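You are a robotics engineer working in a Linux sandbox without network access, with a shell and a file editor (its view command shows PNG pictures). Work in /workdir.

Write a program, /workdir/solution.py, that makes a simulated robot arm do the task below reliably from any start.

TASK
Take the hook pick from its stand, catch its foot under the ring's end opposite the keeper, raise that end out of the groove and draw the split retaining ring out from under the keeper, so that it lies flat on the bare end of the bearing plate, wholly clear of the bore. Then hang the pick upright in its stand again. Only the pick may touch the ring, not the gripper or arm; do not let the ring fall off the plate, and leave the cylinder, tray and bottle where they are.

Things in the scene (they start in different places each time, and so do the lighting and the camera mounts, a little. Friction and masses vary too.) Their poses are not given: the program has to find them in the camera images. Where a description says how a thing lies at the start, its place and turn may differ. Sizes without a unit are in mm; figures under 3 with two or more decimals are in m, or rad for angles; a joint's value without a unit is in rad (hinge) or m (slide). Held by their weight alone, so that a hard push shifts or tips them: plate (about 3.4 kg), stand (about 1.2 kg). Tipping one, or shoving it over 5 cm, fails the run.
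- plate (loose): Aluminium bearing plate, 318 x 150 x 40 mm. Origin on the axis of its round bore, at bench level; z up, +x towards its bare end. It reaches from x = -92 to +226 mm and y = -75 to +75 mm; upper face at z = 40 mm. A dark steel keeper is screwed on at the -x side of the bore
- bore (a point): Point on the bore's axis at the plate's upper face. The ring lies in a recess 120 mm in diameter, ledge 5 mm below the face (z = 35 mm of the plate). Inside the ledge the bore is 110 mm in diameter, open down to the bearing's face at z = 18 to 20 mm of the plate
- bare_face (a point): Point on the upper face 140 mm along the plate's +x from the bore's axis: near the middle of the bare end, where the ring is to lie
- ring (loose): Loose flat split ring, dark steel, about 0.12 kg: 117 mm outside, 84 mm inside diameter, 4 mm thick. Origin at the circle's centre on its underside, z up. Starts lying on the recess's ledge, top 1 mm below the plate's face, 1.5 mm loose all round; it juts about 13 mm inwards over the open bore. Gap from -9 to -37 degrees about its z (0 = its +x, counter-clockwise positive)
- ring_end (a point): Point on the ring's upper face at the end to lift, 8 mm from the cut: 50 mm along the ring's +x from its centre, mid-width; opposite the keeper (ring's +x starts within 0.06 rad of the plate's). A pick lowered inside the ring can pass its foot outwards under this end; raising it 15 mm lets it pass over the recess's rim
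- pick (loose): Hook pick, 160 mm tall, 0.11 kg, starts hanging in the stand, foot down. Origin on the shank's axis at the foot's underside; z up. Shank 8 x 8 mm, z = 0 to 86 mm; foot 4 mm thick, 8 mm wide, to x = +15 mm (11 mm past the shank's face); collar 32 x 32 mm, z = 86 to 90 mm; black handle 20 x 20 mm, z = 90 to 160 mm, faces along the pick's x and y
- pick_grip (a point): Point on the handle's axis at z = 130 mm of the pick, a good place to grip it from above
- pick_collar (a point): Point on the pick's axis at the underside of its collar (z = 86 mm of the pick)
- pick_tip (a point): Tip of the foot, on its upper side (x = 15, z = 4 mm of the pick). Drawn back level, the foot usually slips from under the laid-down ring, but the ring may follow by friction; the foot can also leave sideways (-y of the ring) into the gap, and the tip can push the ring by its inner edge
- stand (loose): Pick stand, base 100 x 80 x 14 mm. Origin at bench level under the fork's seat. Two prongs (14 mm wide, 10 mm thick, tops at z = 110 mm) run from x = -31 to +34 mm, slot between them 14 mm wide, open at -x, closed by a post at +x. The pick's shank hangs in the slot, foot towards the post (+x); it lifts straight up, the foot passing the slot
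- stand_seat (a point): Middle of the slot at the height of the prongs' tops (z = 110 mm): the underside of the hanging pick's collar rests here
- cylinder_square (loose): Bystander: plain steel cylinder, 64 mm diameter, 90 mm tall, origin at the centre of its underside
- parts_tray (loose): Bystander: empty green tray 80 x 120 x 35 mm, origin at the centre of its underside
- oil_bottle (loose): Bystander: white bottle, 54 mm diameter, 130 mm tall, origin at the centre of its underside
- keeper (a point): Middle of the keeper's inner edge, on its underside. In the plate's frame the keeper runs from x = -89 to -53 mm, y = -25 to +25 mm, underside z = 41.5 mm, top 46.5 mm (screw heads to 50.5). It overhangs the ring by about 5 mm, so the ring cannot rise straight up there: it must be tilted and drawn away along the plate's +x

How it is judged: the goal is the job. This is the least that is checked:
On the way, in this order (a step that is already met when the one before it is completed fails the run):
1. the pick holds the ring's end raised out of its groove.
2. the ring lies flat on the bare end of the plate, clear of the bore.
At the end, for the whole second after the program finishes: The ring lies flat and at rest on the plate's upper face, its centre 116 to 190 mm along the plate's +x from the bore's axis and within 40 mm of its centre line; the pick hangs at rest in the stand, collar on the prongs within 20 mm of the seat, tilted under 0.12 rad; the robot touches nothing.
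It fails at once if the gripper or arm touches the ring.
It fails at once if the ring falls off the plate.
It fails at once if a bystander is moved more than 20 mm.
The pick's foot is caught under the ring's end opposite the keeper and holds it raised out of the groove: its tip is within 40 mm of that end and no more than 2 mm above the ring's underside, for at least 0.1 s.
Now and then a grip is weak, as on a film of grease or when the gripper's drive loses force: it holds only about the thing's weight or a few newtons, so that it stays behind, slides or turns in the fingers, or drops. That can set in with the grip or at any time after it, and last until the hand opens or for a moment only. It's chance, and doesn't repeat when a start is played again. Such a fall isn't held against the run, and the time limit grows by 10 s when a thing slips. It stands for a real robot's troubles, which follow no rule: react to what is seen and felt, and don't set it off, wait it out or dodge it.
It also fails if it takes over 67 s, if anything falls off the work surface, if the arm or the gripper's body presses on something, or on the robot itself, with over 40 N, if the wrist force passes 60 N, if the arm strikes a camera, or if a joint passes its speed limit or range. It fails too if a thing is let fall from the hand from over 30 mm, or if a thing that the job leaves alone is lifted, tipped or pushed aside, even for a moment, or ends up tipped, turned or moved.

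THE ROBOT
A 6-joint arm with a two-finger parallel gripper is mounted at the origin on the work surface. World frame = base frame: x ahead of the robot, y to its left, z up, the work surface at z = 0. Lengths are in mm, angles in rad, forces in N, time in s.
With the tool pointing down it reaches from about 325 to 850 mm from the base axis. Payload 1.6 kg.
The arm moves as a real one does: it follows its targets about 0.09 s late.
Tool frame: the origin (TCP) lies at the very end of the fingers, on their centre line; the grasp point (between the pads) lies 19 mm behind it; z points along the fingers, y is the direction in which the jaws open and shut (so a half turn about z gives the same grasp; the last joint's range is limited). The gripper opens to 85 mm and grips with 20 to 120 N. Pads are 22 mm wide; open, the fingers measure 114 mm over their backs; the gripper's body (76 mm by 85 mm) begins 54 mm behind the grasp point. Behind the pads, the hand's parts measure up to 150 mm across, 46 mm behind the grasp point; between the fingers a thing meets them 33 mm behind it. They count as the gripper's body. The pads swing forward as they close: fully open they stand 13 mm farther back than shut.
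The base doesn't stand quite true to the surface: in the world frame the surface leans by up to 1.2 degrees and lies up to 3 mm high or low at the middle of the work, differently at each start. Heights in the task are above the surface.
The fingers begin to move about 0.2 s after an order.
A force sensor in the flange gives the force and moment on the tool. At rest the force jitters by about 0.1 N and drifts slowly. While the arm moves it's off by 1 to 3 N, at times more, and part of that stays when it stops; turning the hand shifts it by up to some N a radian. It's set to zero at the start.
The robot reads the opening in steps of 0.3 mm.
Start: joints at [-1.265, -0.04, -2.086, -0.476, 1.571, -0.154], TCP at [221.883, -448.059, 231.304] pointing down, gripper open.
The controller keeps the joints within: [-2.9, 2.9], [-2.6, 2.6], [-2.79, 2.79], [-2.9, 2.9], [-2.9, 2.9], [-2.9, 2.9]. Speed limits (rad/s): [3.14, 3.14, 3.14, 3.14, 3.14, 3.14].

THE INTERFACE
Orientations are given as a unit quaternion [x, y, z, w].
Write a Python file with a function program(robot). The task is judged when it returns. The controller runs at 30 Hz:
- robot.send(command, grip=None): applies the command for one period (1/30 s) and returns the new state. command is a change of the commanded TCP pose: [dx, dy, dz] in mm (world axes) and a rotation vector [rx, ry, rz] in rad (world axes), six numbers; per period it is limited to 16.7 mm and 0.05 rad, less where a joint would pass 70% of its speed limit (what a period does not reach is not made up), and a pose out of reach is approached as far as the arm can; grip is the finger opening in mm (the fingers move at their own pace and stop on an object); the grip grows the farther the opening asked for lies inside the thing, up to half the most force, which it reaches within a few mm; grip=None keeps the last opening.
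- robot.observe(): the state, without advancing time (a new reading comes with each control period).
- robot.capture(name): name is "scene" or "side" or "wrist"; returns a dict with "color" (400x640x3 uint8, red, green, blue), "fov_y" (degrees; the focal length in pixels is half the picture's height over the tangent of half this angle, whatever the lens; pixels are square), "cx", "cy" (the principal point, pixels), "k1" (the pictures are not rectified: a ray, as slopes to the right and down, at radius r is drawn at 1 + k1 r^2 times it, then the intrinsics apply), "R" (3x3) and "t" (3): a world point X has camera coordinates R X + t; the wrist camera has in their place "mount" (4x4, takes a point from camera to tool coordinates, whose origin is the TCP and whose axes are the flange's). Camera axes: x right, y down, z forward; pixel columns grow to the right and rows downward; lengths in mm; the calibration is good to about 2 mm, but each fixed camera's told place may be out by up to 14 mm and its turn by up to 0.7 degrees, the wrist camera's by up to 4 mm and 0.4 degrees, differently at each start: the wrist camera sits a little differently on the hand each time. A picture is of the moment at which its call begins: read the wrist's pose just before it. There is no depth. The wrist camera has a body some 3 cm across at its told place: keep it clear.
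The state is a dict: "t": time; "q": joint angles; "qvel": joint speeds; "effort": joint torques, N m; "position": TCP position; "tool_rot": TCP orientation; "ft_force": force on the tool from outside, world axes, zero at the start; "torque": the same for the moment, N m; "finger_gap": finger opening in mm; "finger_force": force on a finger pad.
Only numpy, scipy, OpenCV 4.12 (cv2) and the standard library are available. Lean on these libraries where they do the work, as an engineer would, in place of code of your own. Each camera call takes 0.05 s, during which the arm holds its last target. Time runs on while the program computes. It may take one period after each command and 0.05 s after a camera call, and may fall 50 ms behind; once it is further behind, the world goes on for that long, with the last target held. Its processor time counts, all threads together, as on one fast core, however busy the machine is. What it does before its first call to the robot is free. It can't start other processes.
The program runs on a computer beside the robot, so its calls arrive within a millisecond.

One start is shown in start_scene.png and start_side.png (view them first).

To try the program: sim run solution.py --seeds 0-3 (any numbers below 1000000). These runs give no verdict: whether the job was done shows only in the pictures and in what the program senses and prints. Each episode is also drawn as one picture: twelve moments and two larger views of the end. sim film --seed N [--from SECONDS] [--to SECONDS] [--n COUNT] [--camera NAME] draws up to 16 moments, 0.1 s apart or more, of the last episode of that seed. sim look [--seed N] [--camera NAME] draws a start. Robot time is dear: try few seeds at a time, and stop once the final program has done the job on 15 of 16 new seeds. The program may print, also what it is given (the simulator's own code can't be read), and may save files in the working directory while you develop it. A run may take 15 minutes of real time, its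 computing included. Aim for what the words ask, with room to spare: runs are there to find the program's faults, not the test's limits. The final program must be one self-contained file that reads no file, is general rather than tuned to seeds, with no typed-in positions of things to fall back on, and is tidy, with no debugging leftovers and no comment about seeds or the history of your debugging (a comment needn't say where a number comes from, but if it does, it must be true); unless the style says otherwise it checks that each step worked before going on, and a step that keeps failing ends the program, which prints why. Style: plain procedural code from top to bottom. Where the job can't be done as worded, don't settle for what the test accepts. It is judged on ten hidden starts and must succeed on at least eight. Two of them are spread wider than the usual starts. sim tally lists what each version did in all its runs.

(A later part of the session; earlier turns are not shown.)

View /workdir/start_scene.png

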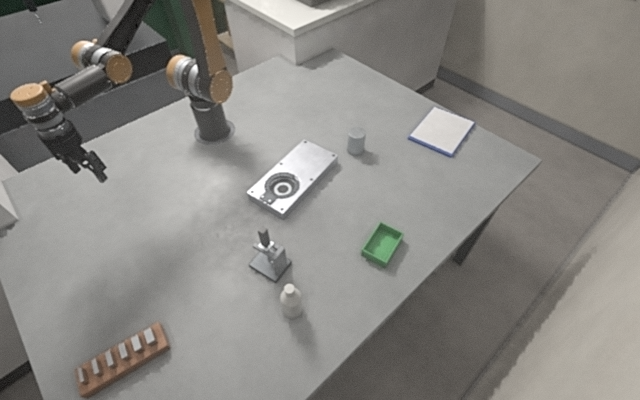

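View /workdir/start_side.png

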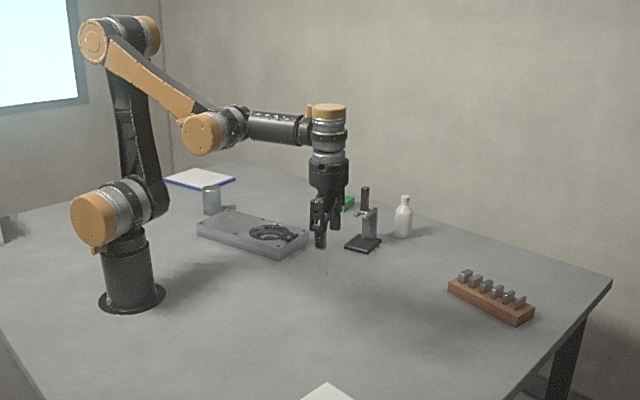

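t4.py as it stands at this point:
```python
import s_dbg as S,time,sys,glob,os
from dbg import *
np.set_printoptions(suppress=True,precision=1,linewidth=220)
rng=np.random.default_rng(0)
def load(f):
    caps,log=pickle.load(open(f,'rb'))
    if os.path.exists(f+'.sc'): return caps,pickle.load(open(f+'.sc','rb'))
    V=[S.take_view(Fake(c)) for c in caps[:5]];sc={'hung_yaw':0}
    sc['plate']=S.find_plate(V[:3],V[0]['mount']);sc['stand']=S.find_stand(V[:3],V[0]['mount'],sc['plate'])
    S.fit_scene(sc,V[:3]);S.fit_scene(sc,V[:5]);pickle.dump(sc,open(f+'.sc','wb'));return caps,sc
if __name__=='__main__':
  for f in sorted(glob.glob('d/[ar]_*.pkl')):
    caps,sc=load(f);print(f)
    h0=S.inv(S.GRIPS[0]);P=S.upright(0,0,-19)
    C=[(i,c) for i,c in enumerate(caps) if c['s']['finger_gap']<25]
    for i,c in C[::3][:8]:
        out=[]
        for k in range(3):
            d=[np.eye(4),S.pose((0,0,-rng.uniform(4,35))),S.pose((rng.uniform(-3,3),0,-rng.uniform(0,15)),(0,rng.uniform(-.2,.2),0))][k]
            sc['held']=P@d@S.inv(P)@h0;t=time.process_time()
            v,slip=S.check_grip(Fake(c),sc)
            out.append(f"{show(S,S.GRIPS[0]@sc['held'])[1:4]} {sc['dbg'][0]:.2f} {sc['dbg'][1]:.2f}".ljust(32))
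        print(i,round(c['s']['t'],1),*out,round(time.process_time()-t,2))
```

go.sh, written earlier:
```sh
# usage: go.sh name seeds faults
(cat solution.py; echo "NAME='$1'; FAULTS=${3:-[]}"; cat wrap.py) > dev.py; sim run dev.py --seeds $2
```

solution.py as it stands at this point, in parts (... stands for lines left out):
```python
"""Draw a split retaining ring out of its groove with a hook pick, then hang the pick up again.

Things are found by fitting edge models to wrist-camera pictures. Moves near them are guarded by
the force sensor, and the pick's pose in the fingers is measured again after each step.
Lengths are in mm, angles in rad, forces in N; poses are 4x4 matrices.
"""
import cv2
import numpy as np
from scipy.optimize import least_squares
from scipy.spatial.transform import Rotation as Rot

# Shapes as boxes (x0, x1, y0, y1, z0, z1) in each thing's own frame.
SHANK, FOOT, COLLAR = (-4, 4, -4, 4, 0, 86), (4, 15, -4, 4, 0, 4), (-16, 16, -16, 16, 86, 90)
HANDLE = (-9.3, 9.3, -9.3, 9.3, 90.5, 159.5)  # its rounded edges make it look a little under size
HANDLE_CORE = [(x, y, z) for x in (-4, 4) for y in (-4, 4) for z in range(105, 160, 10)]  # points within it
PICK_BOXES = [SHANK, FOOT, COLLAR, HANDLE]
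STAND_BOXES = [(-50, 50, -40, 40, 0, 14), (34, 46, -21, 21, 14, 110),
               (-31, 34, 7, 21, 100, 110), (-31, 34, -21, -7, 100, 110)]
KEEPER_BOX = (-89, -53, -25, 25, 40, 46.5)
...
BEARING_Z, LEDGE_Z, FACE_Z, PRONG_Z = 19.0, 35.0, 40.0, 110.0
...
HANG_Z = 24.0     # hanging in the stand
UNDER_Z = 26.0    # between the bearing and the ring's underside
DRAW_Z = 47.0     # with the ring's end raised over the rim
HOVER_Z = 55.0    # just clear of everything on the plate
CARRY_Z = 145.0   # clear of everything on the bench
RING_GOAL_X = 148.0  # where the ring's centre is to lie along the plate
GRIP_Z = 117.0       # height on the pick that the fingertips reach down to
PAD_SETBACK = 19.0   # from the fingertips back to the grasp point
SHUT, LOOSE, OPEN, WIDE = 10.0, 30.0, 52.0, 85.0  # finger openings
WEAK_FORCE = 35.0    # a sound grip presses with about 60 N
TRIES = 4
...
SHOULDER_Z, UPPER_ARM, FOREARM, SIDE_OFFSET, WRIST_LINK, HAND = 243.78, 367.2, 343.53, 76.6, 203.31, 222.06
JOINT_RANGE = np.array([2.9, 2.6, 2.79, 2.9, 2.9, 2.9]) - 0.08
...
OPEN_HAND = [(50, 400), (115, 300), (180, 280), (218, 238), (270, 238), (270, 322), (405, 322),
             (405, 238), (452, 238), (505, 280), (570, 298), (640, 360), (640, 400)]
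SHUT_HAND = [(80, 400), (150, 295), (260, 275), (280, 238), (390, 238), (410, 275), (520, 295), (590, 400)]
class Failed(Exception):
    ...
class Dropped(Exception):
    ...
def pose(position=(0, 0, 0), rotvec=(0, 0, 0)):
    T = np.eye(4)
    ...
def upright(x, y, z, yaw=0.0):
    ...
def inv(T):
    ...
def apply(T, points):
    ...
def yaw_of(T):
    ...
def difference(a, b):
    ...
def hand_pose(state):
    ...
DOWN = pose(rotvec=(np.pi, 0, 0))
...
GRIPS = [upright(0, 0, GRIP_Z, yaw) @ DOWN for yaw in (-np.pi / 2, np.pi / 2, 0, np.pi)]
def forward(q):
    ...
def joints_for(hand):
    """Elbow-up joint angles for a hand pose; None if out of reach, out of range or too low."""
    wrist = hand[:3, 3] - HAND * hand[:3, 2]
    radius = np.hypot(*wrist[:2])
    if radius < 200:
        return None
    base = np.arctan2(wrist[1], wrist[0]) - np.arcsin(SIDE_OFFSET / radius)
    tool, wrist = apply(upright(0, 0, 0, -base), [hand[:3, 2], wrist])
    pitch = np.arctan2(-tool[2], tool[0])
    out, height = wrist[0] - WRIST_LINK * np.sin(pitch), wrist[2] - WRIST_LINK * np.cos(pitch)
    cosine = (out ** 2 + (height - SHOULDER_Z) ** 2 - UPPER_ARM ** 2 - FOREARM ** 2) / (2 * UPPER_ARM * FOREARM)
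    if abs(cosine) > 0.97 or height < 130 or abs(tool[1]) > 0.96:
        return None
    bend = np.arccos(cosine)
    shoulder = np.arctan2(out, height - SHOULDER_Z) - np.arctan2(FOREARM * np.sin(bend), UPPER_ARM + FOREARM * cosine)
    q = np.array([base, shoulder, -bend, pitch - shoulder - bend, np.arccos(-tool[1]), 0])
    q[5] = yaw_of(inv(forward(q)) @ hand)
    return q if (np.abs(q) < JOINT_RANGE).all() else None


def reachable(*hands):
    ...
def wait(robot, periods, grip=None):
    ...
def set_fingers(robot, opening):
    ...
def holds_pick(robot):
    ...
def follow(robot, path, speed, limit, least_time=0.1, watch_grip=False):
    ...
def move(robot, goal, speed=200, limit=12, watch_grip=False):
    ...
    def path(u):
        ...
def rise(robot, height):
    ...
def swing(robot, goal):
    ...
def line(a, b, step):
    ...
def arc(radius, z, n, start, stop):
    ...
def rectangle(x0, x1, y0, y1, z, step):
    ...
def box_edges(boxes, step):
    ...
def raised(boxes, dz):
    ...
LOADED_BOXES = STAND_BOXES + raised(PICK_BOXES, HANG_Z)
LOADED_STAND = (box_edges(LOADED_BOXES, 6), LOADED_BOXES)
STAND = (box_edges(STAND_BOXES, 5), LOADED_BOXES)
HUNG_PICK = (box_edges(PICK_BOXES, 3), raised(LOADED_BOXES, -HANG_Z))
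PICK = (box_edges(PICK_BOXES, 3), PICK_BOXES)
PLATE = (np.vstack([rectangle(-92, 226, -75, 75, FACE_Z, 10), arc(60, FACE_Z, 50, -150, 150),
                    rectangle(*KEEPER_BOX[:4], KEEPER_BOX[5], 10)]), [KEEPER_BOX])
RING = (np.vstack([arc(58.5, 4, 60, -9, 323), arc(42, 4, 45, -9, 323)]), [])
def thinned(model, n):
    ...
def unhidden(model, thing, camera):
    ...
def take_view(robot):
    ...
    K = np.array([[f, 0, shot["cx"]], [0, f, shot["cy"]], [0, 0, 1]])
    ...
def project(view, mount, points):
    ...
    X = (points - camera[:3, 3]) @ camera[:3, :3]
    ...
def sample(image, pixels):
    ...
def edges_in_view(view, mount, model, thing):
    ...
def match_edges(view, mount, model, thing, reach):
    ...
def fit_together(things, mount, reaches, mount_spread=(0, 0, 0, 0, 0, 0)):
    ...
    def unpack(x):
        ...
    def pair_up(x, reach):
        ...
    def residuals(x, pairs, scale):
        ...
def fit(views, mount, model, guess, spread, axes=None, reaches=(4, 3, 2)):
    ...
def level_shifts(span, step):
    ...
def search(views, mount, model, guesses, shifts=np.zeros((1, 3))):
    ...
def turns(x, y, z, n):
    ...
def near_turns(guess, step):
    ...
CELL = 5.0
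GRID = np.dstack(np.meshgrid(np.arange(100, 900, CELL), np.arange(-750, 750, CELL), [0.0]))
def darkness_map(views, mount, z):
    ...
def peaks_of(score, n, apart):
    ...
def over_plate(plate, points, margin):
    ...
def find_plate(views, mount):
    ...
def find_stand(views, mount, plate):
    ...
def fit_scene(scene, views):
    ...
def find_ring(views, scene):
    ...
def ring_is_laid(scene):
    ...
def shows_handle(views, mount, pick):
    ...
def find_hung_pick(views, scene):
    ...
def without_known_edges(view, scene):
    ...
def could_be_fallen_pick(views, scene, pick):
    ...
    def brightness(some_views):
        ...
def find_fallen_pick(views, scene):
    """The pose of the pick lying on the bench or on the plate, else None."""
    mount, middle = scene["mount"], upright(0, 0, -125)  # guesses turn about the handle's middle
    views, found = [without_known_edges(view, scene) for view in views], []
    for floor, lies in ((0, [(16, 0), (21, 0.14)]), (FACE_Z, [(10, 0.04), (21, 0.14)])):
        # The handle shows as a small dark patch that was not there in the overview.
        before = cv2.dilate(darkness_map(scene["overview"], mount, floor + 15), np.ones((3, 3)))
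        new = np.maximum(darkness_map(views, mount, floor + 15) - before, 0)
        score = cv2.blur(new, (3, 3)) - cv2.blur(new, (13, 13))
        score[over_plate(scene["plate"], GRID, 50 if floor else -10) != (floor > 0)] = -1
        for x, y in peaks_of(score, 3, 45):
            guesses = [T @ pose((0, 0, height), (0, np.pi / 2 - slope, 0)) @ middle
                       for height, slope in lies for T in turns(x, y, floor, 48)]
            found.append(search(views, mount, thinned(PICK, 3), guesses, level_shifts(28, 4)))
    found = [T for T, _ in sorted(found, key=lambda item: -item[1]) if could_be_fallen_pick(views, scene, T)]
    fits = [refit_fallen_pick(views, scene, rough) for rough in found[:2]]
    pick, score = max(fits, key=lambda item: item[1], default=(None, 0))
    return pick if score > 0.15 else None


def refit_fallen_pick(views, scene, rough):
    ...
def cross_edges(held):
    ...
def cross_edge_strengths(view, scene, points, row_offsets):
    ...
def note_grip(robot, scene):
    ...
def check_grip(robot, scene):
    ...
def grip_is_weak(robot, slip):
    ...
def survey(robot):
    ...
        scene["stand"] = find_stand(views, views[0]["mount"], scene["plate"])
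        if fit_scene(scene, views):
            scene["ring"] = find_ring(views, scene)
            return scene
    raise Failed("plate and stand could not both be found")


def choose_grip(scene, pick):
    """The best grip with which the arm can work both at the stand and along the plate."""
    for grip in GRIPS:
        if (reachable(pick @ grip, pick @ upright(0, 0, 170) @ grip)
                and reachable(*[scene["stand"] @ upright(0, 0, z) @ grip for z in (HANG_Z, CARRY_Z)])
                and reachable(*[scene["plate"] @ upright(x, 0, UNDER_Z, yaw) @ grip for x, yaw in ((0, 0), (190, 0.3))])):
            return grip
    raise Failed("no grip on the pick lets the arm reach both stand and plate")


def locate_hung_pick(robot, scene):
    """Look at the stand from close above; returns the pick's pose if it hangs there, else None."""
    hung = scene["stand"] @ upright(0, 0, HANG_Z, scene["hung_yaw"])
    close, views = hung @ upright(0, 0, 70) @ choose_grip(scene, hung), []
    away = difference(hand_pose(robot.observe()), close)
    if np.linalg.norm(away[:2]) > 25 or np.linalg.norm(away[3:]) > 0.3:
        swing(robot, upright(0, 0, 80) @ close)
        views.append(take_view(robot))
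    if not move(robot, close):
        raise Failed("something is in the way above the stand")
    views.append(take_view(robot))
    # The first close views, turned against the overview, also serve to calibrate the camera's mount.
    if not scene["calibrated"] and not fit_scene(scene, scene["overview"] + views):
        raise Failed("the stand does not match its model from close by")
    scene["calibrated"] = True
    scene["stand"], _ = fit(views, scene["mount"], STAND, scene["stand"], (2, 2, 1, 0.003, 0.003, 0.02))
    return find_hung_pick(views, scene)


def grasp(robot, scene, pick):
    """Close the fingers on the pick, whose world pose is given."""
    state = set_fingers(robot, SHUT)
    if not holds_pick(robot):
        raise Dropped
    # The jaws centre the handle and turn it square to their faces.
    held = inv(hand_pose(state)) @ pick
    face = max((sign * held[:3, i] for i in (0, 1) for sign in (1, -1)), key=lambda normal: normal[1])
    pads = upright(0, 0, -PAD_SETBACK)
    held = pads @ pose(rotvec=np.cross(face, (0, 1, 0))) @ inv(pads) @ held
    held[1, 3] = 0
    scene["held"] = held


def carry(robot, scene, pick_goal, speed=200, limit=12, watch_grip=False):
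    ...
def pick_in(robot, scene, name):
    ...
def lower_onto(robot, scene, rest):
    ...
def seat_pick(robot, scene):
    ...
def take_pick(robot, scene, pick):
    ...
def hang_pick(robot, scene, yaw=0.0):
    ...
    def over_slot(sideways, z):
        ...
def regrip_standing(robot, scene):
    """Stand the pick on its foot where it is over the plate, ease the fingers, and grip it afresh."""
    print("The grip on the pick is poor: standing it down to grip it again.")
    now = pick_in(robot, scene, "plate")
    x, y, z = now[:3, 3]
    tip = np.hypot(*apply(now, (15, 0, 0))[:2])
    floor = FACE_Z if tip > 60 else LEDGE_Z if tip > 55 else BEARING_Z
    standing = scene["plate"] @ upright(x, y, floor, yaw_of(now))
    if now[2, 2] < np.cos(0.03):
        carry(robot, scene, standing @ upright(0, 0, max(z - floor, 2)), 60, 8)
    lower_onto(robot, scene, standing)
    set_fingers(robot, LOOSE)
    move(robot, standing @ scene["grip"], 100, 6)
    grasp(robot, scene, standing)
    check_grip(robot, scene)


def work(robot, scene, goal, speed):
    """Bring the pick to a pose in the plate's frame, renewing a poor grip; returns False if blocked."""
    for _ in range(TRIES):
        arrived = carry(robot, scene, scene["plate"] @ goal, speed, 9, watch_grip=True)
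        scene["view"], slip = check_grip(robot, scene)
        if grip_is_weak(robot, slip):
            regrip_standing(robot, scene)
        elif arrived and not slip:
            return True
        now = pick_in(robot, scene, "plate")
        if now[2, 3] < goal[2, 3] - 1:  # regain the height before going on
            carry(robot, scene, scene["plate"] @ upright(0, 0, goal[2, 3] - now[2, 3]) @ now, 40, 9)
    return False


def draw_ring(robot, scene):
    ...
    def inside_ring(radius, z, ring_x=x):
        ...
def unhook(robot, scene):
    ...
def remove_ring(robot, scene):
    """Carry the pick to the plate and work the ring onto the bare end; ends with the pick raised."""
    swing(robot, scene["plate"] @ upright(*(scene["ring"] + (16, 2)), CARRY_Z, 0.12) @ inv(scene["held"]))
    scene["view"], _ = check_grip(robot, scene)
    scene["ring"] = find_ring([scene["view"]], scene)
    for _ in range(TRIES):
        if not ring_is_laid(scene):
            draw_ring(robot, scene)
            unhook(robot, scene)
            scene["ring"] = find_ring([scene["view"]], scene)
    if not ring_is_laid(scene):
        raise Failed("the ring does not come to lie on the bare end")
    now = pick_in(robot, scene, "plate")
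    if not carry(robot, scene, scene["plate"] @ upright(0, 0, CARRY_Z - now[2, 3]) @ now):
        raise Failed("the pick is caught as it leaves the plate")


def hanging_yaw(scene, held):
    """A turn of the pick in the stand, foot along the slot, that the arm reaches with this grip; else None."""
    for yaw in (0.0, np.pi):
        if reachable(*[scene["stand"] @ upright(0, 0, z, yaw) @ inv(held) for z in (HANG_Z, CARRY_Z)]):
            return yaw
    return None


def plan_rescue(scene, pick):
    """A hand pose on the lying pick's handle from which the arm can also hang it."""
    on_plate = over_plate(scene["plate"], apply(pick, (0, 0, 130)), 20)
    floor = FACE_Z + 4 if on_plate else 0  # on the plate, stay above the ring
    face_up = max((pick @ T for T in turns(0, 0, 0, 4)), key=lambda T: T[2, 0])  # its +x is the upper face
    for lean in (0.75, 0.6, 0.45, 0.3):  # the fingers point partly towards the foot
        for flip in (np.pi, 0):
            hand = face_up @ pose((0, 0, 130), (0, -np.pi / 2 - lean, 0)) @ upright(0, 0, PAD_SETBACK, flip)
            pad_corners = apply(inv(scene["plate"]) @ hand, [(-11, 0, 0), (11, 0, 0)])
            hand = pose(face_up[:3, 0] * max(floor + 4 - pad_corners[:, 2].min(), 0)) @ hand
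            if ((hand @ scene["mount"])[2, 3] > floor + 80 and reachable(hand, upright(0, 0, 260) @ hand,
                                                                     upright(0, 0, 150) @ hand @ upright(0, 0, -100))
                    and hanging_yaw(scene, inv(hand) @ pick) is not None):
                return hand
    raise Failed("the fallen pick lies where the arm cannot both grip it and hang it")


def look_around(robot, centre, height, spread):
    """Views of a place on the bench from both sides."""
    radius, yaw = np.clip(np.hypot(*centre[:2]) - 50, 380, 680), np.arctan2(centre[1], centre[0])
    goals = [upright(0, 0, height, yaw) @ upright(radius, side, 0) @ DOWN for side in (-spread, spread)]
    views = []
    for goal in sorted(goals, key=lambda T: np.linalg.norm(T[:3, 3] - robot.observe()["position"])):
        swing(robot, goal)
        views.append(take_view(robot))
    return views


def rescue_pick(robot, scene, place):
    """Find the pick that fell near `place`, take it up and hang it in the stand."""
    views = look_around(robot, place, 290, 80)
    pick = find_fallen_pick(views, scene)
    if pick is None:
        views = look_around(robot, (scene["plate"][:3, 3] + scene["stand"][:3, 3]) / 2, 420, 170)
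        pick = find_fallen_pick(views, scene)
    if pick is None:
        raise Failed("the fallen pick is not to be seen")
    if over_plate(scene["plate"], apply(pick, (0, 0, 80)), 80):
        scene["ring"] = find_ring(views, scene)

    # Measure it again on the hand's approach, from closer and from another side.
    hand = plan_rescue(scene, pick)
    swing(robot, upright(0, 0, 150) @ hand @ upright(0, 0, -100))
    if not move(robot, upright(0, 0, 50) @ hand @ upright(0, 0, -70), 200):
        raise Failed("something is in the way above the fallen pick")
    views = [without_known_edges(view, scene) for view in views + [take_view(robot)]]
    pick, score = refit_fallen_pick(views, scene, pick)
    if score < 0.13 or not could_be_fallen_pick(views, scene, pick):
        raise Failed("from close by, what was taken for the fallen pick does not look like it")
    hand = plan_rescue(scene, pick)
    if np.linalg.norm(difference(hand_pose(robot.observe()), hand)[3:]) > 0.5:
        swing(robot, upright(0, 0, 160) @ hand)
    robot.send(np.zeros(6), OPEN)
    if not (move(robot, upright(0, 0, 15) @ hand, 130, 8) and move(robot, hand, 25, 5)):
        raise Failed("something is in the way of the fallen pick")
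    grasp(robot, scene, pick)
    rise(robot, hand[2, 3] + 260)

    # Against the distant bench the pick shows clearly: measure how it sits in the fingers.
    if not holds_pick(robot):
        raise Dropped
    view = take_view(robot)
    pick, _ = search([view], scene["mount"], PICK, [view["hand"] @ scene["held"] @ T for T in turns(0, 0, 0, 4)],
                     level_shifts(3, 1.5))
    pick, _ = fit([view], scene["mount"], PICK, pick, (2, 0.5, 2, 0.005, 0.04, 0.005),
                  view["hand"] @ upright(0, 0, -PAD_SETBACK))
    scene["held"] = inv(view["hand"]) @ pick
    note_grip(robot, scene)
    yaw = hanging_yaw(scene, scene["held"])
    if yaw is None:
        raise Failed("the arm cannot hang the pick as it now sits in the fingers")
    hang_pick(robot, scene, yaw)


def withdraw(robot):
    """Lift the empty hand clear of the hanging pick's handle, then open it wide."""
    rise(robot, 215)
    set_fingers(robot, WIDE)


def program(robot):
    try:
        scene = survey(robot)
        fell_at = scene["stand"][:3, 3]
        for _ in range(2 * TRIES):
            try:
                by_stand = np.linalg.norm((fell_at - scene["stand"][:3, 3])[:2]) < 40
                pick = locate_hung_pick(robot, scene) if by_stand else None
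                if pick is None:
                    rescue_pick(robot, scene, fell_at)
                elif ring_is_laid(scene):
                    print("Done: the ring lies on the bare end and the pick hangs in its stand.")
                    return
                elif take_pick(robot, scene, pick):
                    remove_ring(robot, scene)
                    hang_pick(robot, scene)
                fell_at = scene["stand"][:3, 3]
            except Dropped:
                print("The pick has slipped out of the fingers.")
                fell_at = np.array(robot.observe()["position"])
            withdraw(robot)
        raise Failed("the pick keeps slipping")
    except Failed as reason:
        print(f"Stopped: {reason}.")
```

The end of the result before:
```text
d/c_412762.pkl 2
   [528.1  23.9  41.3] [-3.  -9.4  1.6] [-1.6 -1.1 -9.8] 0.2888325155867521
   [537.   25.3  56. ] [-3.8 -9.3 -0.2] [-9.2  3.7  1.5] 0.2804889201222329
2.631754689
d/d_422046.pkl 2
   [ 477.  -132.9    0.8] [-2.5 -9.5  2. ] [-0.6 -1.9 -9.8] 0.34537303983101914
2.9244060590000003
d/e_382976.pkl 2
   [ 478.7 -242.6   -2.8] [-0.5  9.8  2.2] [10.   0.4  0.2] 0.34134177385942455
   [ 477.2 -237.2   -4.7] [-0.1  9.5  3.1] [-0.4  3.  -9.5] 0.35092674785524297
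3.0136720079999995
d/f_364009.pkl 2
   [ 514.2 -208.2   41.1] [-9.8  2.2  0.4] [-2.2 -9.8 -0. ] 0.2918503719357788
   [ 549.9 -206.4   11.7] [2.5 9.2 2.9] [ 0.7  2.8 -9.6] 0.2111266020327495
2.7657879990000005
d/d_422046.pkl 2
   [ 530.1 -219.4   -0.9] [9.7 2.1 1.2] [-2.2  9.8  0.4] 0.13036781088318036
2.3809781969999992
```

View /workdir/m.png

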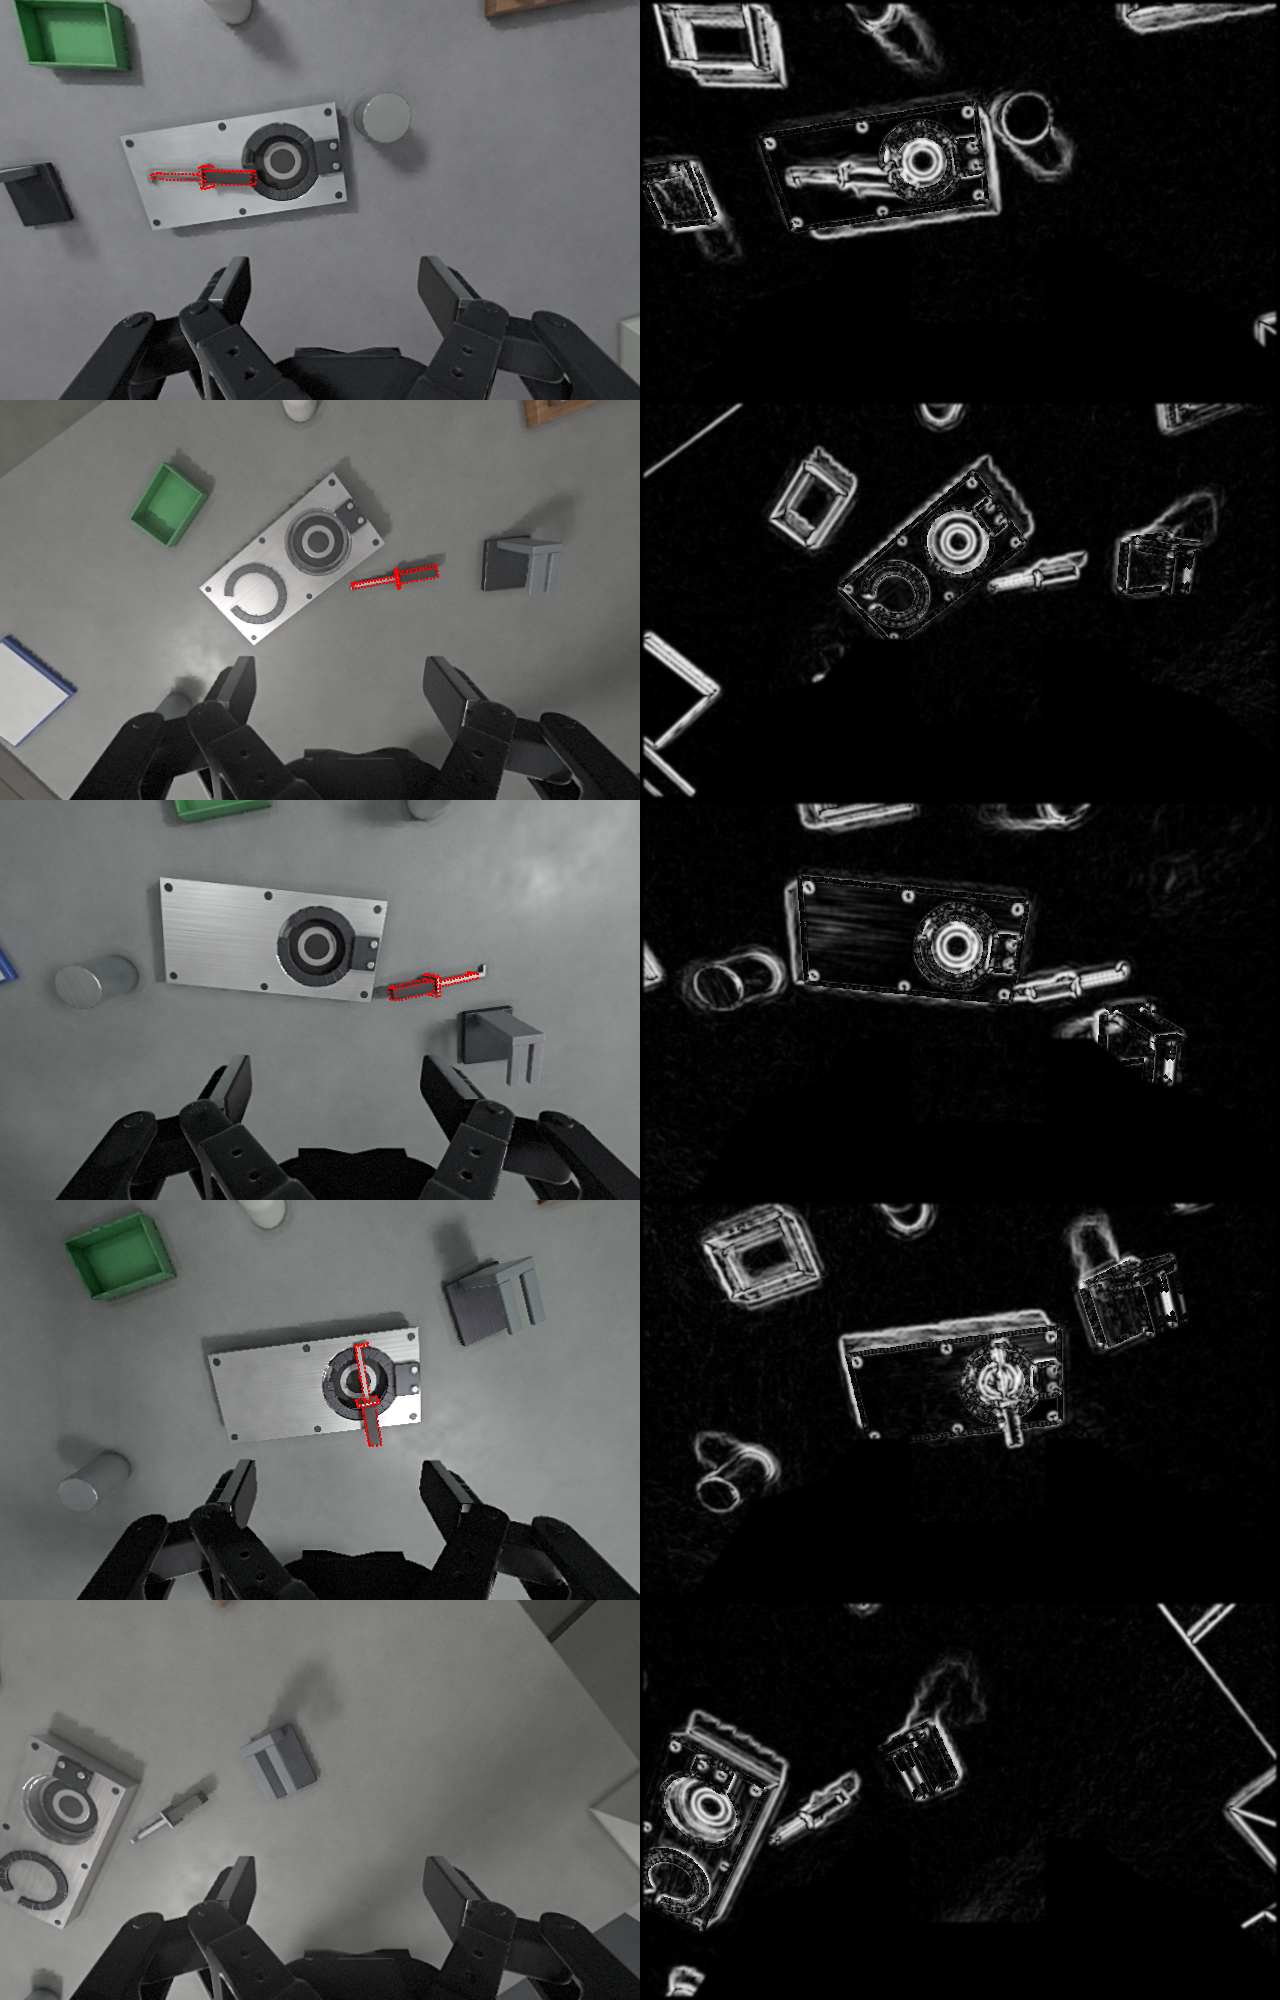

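```bash
cd /workdir; python3 - <<'E'
s=open('solution.py').read()
s=s.replace("return pick if score > 0.15 else None","return pick if score > 0.22 else None").replace("if score < 0.13 or","if score < 0.18 or")
a=s.index('    for _ in range(TRIES):\n        if not ring_is_laid(scene):');b=s.index('    now = pick_in(robot, scene, "plate")\n    if not carry(robot, scene, scene["plate"] @ upright(0, 0, CARRY_Z')
s=s[:a]+'''    if ring_is_laid(scene):
        return
    for _ in range(TRIES):
        if not ring_is_laid(scene):
            draw_ring(robot, scene)
        unhook(robot, scene)
        scene["ring"] = find_ring([scene["view"]], scene)
        now = pick_in(robot, scene, "plate")
        foot_is_free = np.linalg.norm(apply(now, (15, 0, 0))[:2] - scene["ring"]) < 38
        if ring_is_laid(scene) and foot_is_free:
            break
    else:
        raise Failed("the ring does not come to lie on the bare end")
'''+s[b:].replace('    now = pick_in(robot, scene, "plate")\n','',1)
a=s.index('def plan_rescue');b=s.index('def look_around')
s=s[:a]+'''def backed_off(hand, up, back):
    return upright(0, 0, up) @ hand @ upright(0, 0, -back)


def plan_rescue(scene, pick):
    """A hand pose on the lying pick's handle from which the arm can also hang it."""
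    on_plate = over_plate(scene["plate"], apply(pick, (0, 0, 130)), 20)
    floor = FACE_Z + 4 if on_plate else 0  # on the plate, stay above the ring
    face_up = max((pick @ T for T in turns(0, 0, 0, 4)), key=lambda T: T[2, 0])  # its +x is the upper face
    for lean in (0.75, 0.6, 0.45, 0.3):  # the fingers point partly towards the foot
        for flip in (np.pi, 0):
            hand = face_up @ pose((0, 0, 130), (0, -np.pi / 2 - lean, 0)) @ upright(0, 0, PAD_SETBACK, flip)
            pad_corners = apply(inv(scene["plate"]) @ hand, [(-11, 0, 0), (11, 0, 0)])
            hand = pose(face_up[:3, 0] * max(floor + 4 - pad_corners[:, 2].min(), 0)) @ hand
            camera_is_clear = (hand @ scene["mount"])[2, 3] > floor + 80
            if (camera_is_clear and reachable(hand, backed_off(hand, 150, 100), backed_off(hand, 260, 0))
                    and hanging_yaw(scene, inv(hand) @ pick) is not None):
                return hand
    raise Failed("the fallen pick lies where the arm cannot both grip it and hang it")


'''+s[b:]
a=s.index('    # Measure it again on the hand');b=s.index('def withdraw')
s=s[:a]+'''    # Measure it again on the hand's approach, from closer and from another side.
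    hand = plan_rescue(scene, pick)
    swing(robot, backed_off(hand, 150, 100))
    if not move(robot, backed_off(hand, 50, 70)):
        raise Failed("something is in the way above the fallen pick")
    views = [without_known_edges(view, scene) for view in views + [take_view(robot)]]
    pick, score = refit_fallen_pick(views, scene, pick)
    if score < 0.18 or not could_be_fallen_pick(views, scene, pick):
        raise Failed("from close by, what was taken for the fallen pick does not look like it")
    hand = plan_rescue(scene, pick)
    if np.linalg.norm(difference(hand_pose(robot.observe()), hand)[3:]) > 0.5:
        swing(robot, backed_off(hand, 150, 100))
    robot.send(np.zeros(6), OPEN)
    if not (move(robot, backed_off(hand, 15, 0), 130, 8) and move(robot, hand, 25, 5)):
        raise Failed("something is in the way of the fallen pick")
    grasp(robot, scene, pick)
    rise(robot, hand[2, 3] + 260)
    measure_leaning_grip(robot, scene)
    yaw = hanging_yaw(scene, scene["held"])
    if yaw is None:
        raise Failed("the arm cannot hang the pick as it now sits in the fingers")
    hang_pick(robot, scene, yaw)


'''+s[b:]
s=s.replace('''def rescue_pick(''','''def measure_leaning_grip(robot, scene):
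    """With the pick held up side-on to the camera, measure its pose in the fingers and its foot's side."""
    view = take_view(robot)
    pads, expected = view["hand"] @ upright(0, 0, -PAD_SETBACK), view["hand"] @ scene["held"]
    guesses = [pads @ pose(rotvec=(0, angle, 0)) @ inv(pads) @ expected @ side
               for angle in (-0.05, 0, 0.05) for side in turns(0, 0, 0, 4)]
    shifts = level_shifts(6, 1.5)[:, [0, 2, 1]] @ pads[:3, :3].T  # within the plane of the pads
    pick, _ = search([view], scene["mount"], PICK, guesses, shifts)
    pick, _ = fit([view], scene["mount"], PICK, pick, (2, 0.5, 2, 0.005, 0.04, 0.005), pads)
    scene["held"] = inv(view["hand"]) @ pick
    note_grip(robot, scene)


def rescue_pick(''')
s=s.replace('''    state = set_fingers(robot, SHUT)''','''    state = set_fingers(robot, SHUT)''')
open('solution.py','w').write(s)
E
cat > t9.py <<'E'
import solution as S,numpy as np,collections
rng=np.random.default_rng(0);c=collections.Counter();low=[]
for _ in range(600):
    side=rng.choice([-1,1]);sc={'stand':S.upright(rng.uniform(310,620),side*rng.uniform(200,480),0,rng.uniform(-.9,.9)),'plate':S.upright(rng.uniform(390,660),rng.uniform(-250,120),0,1.57+rng.uniform(-.7,.7))}
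    try: g=S.choose_grip(sc,sc['stand']@S.upright(0,0,24))
    except S.Failed: c['none']+=1;print(sc['stand'][:2,3]);continue
    c[[i for i in range(4) if S.GRIPS[i] is g][0]]+=1
    a=S.joints_for(sc['stand']@S.upright(0,0,145)@g)
    for x in (16,160):
        b=S.joints_for(sc['plate']@S.upright(x,0,145,.12)@g)
        low.append(min((S.forward(a+u*(b-a))@S.inv(g))[2,3] for u in np.linspace(0,1,15)))
print(c,np.percentile(low,[0,1,10,50]))
print([S.joints_for(S.upright(x,y,420)@S.DOWN) is not None for x,y in [(330,420),(600,0),(330,-420)]])
E
python3 t9.py | tail -15;  bash go.sh f 11 "[('remove_ring',0.55,0.25,26)]" | grep -v -e fit_scene -e drawn
```

```text
[512.78374365 329.29997737]
seed 11: ran (23.57 s, 1.5 s of it while the program computed)
  peaks (forces smoothed over 0.04 s; joint_speed as a share of its limit): {'wrist_N': 2.52, 'joint_speed': 0.69}
  printed:
    4.6   find_ring [-0.   0.6]
    8.3   find_hung_pick [-0.1  1.  23.8  0.2  0.   0.4]
    8.3 > take_pick
    11.7 > remove_ring
    12.8   low force
    The pick has slipped out of the fingers.
    14.0 > rescue_pick
    16.3   refit_fallen_pick (array([ 487.2, -254.2,   39.9]), array([-6.4,  7.7,  0.6]), array([7.7, 6.4, 0.3]), np.float64(0.32964018920534577))
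    16.4   refit_fallen_pick (array([ 487.2, -250.9,   17.5]), array([-6.4,  7.6,  1.1]), array([7.7, 6.4, 0.3]), np.float64(0.25483646817535877))
    16.4   find_ring [0.3 0.5]
    18.4   refit_fallen_pick (array([ 487.6, -254.2,   41. ]), array([-6.4,  7.6,  0.5]), array([7.7, 6.4, 0.1]), np.float64(0.3273705079576102))
    20.4   low force
    Stopped: the arm cannot hang the pick as it now sits in the fingers.
    tag 364009
1 run
Traceback (most recent call last):
  File "/workdir/t9.py", line 11, in <module>
    low.append(min((S.forward(a+u*(b-a))@S.inv(g))[2,3] for u in np.linspace(0,1,15)))
               ~~~^^^^^^^^^^^^^^^^^^^^^^^^^^^^^^^^^^^^^^^^^^^^^^^^^^^^^^^^^^^^^^^^^^^
  File "/workdir/t9.py", line 11, in <genexpr>
    low.append(min((S.forward(a+u*(b-a))@S.inv(g))[2,3] for u in np.linspace(0,1,15)))
                                   ~^~
TypeError: unsupported operand type(s) for -: 'NoneType' and 'float'
```

```bash
cd /workdir; rm d/f_364009.pkl.sc; cat > t10.py <<'E'
from t4 import *
import solution as S
caps,sc=load('d/f_364009.pkl');c=caps[-1]
pick=np.eye(4);z=np.array([-6.4,7.6,.5]);x=np.array([7.7,6.4,.1]);z/=np.linalg.norm(z);x-=x@z*z;x/=np.linalg.norm(x);pick[:3,:3]=np.c_[x,np.cross(z,x),z];pick[:3,3]=487.6,-254.2,41
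hand=S.plan_rescue(sc,pick);sc['held']=h0=S.inv(hand)@pick;print(show(S,sc['stand']),'\n',h0.round(2)*10)
S.measure_leaning_grip(Fake(c),sc);print(sc['held'].round(2)*10)
S.JOINT_RANGE+=1
for h in (h0,sc['held']):
  for yaw in (0,1.57,3.14,4.71): print(yaw,[S.joints_for(sc['stand']@S.upright(0,0,z,yaw)@S.inv(h)) for z in (24,145)])
v=S.take_view(Fake(c));cv2.imwrite('m.png',draw(S,v,sc['mount'],[(S.PICK,v['hand']@sc['held'])]))
E
python3 t10.py
```

View /workdir/m.png

```text
[ 487.2 -402.6   -2.7   -0.3   -0.2    0.9] 
 [[  0.   -5.6  -8.3 971.7]
 [-10.    0.   -0.   -0. ]
 [  0.    8.3  -5.6 692. ]
 [  0.    0.    0.   10. ]]
[[  0.   -5.3  -8.5 991.4]
 [-10.    0.   -0.    1.8]
 [  0.    8.5  -5.3 694. ]
 [  0.    0.    0.   10. ]]
0 [array([-1. ,  0.9, -0.8,  0.7,  2. ,  0.4]), array([-1. ,  0.9, -0.4,  1.1,  2. ,  0.4])]
1.57 [array([-0.6,  1. , -0.7,  0.8,  1. , -0.4]), None]
3.14 [array([-0.6,  0.9, -2. , -2. ,  0.8, -2.4]), array([-0.6,  0.6, -2.1, -1.7,  0.8, -2.4])]
4.71 [array([-1.1,  0.8, -2.1, -2. ,  2.4,  2.3]), array([-1.1,  0.5, -2.2, -1.7,  2.4,  2.3])]
0 [array([-1. ,  1. , -0.7,  0.8,  2.1,  0.3]), None]
1.57 [array([-0.6,  1. , -0.5,  0.9,  1. , -0.4]), None]
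3.14 [None, array([-0.5,  0.6, -2.1, -1.8,  0.8, -2.4])]
4.71 [array([-1.1,  0.9, -2.1, -2.1,  2.4,  2.3]), array([-1.1,  0.5, -2.2, -1.7,  2.4,  2.3])]
```

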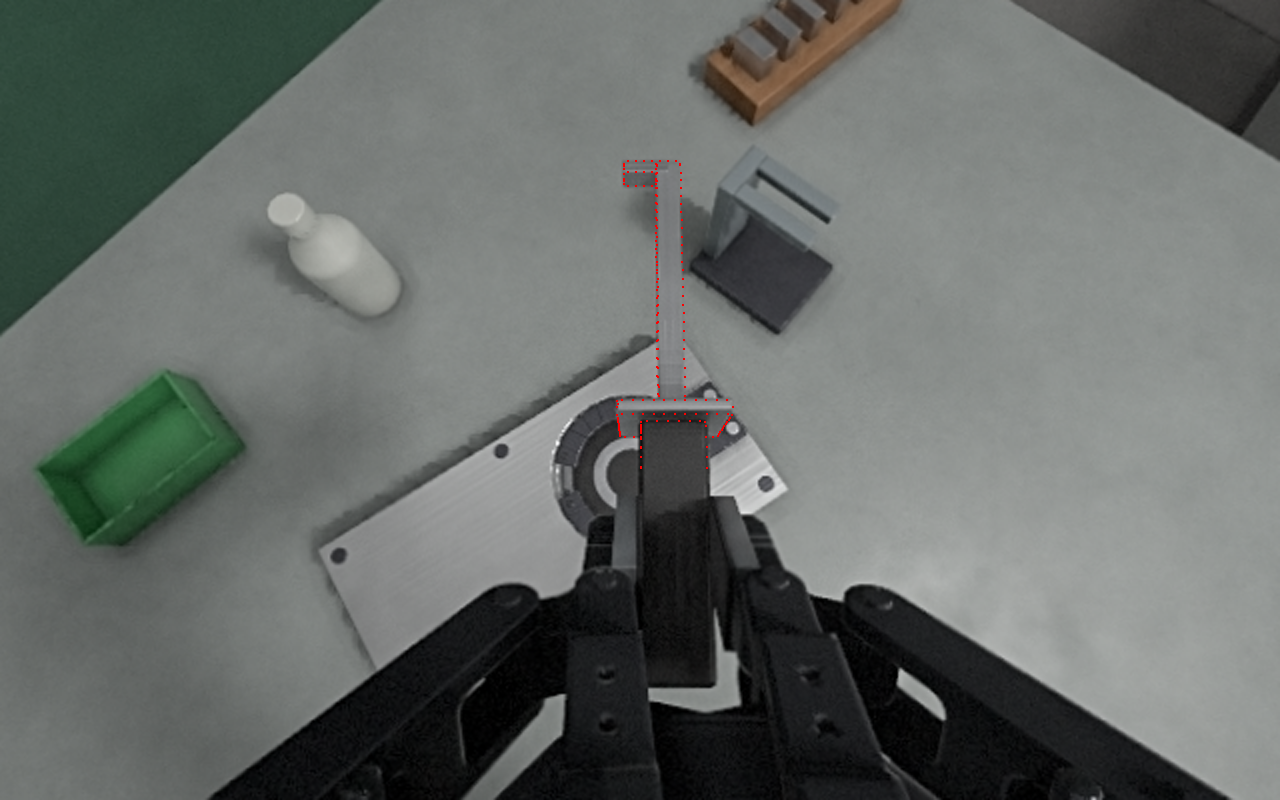

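```bash
cd /workdir; python3 - <<'E'
s=open('solution.py').read()
s=s.replace("abs(cosine) > 0.97 or height < 130","abs(cosine) > 0.985 or height < 125")
a=s.index('def hanging_yaw');b=s.index('def backed_off')
s=s[:a]+'''def hanging_yaw(scene, held, slack=0.0):
    """A turn of the pick in the stand, foot along the slot, that the arm reaches with this grip; else None."""
    for yaw in (0.0, np.pi):
        if reachable(*[scene["stand"] @ upright(0, 0, z, yaw) @ inv(held) @ pose(rotvec=(0, angle, 0))
                       for z in (HANG_Z, CARRY_Z) for angle in (-slack, slack)]):
            return yaw
    return None


'''+s[b:]
s=s.replace('''    for lean in (0.75, 0.6, 0.45, 0.3):  # the fingers point partly towards the foot
        for flip in (np.pi, 0):
            hand = face_up @ pose((0, 0, 130), (0, -np.pi / 2 - lean, 0)) @ upright(0, 0, PAD_SETBACK, flip)
            pad_corners = apply(inv(scene["plate"]) @ hand, [(-11, 0, 0), (11, 0, 0)])
            hand = pose(face_up[:3, 0] * max(floor + 4 - pad_corners[:, 2].min(), 0)) @ hand
            camera_is_clear = (hand @ scene["mount"])[2, 3] > floor + 80
            if (camera_is_clear and reachable(hand, backed_off(hand, 150, 100), backed_off(hand, 260, 0))
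                    and hanging_yaw(scene, inv(hand) @ pick) is not None):
                return hand
''','''    # The fingers lean to point partly towards the foot, so that the hand is not level when it hangs the pick.
    for slack, lean, flip in product((0.05, 0), (0.75, 0.6, 0.45, 0.3), (np.pi, 0)):
        hand = face_up @ pose((0, 0, 130), (0, -np.pi / 2 - lean, 0)) @ upright(0, 0, PAD_SETBACK, flip)
        pad_corners = apply(inv(scene["plate"]) @ hand, [(-11, 0, 0), (11, 0, 0)])
        hand = pose(face_up[:3, 0] * max(floor + 4 - pad_corners[:, 2].min(), 0)) @ hand
        camera_is_clear = (hand @ scene["mount"])[2, 3] > floor + 80
        if (camera_is_clear and reachable(hand, backed_off(hand, 150, 100), backed_off(hand, 260, 0))
                and hanging_yaw(scene, inv(hand) @ pick, slack) is not None):
            return hand
''').replace('import cv2\n','from itertools import product\n\nimport cv2\n',1)
a=s.index('def choose_grip');b=s.index('def locate_hung_pick')
s=s[:a]+'''def choose_grip(scene, pick):
    """The best grip with which the arm can work both at the stand and along the plate."""
    at_stand = [scene["stand"] @ upright(0, 0, z) for z in (HANG_Z, CARRY_Z)]
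    at_plate = [scene["plate"] @ upright(x, 0, z, 0.12) for x, z in product((10, 190), (UNDER_Z, CARRY_Z))]
    for grip in GRIPS:
        if all(reachable(*[T @ grip for T in poses]) for poses in ([pick, pick @ upright(0, 0, 150)], at_stand, at_plate)):
            return grip
    raise Failed("no grip on the pick lets the arm reach both stand and plate")


'''+s[b:]
open('solution.py','w').write(s)
E
sed -i "s/print(sc\['stand'\]\[:2,3\])/print(sc['stand'][:2,3].round(),round(S.yaw_of(sc['stand']),2),sc['plate'][:2,3].round(),round(S.yaw_of(sc['plate']),2))/" t9.py
cat >> t9.py <<'E'
import pickle
M=pickle.load(open('d/f_364009.pkl.sc','rb'))['mount'];c=collections.Counter()
for _ in range(300):
    side=rng.choice([-1,1]);sc={'mount':M,'stand':S.upright(rng.uniform(340,570),side*rng.uniform(240,430),0,rng.uniform(-.5,.5)),'plate':S.upright(2000,0,0)}
    p=S.upright(rng.uniform(400,600),rng.uniform(-300,300),21,rng.uniform(0,6.3))@S.pose(rotvec=(0,np.pi/2-.14,0))@S.upright(0,0,-125,rng.integers(4)*np.pi/2)
    try: S.plan_rescue(sc,p);c['ok']+=1
    except S.Failed: c['no']+=1
print(c)
E
python3 t9.py | tail -25
```

```text
[513. 329.] 0.12 [ 397. -161.] 2.23
Counter({0: 571, 2: 18, 1: 10, 'none': 1}) [145. 145. 145. 145.]
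[True, True, True]
Counter({'ok': 294, 'no': 6})
```

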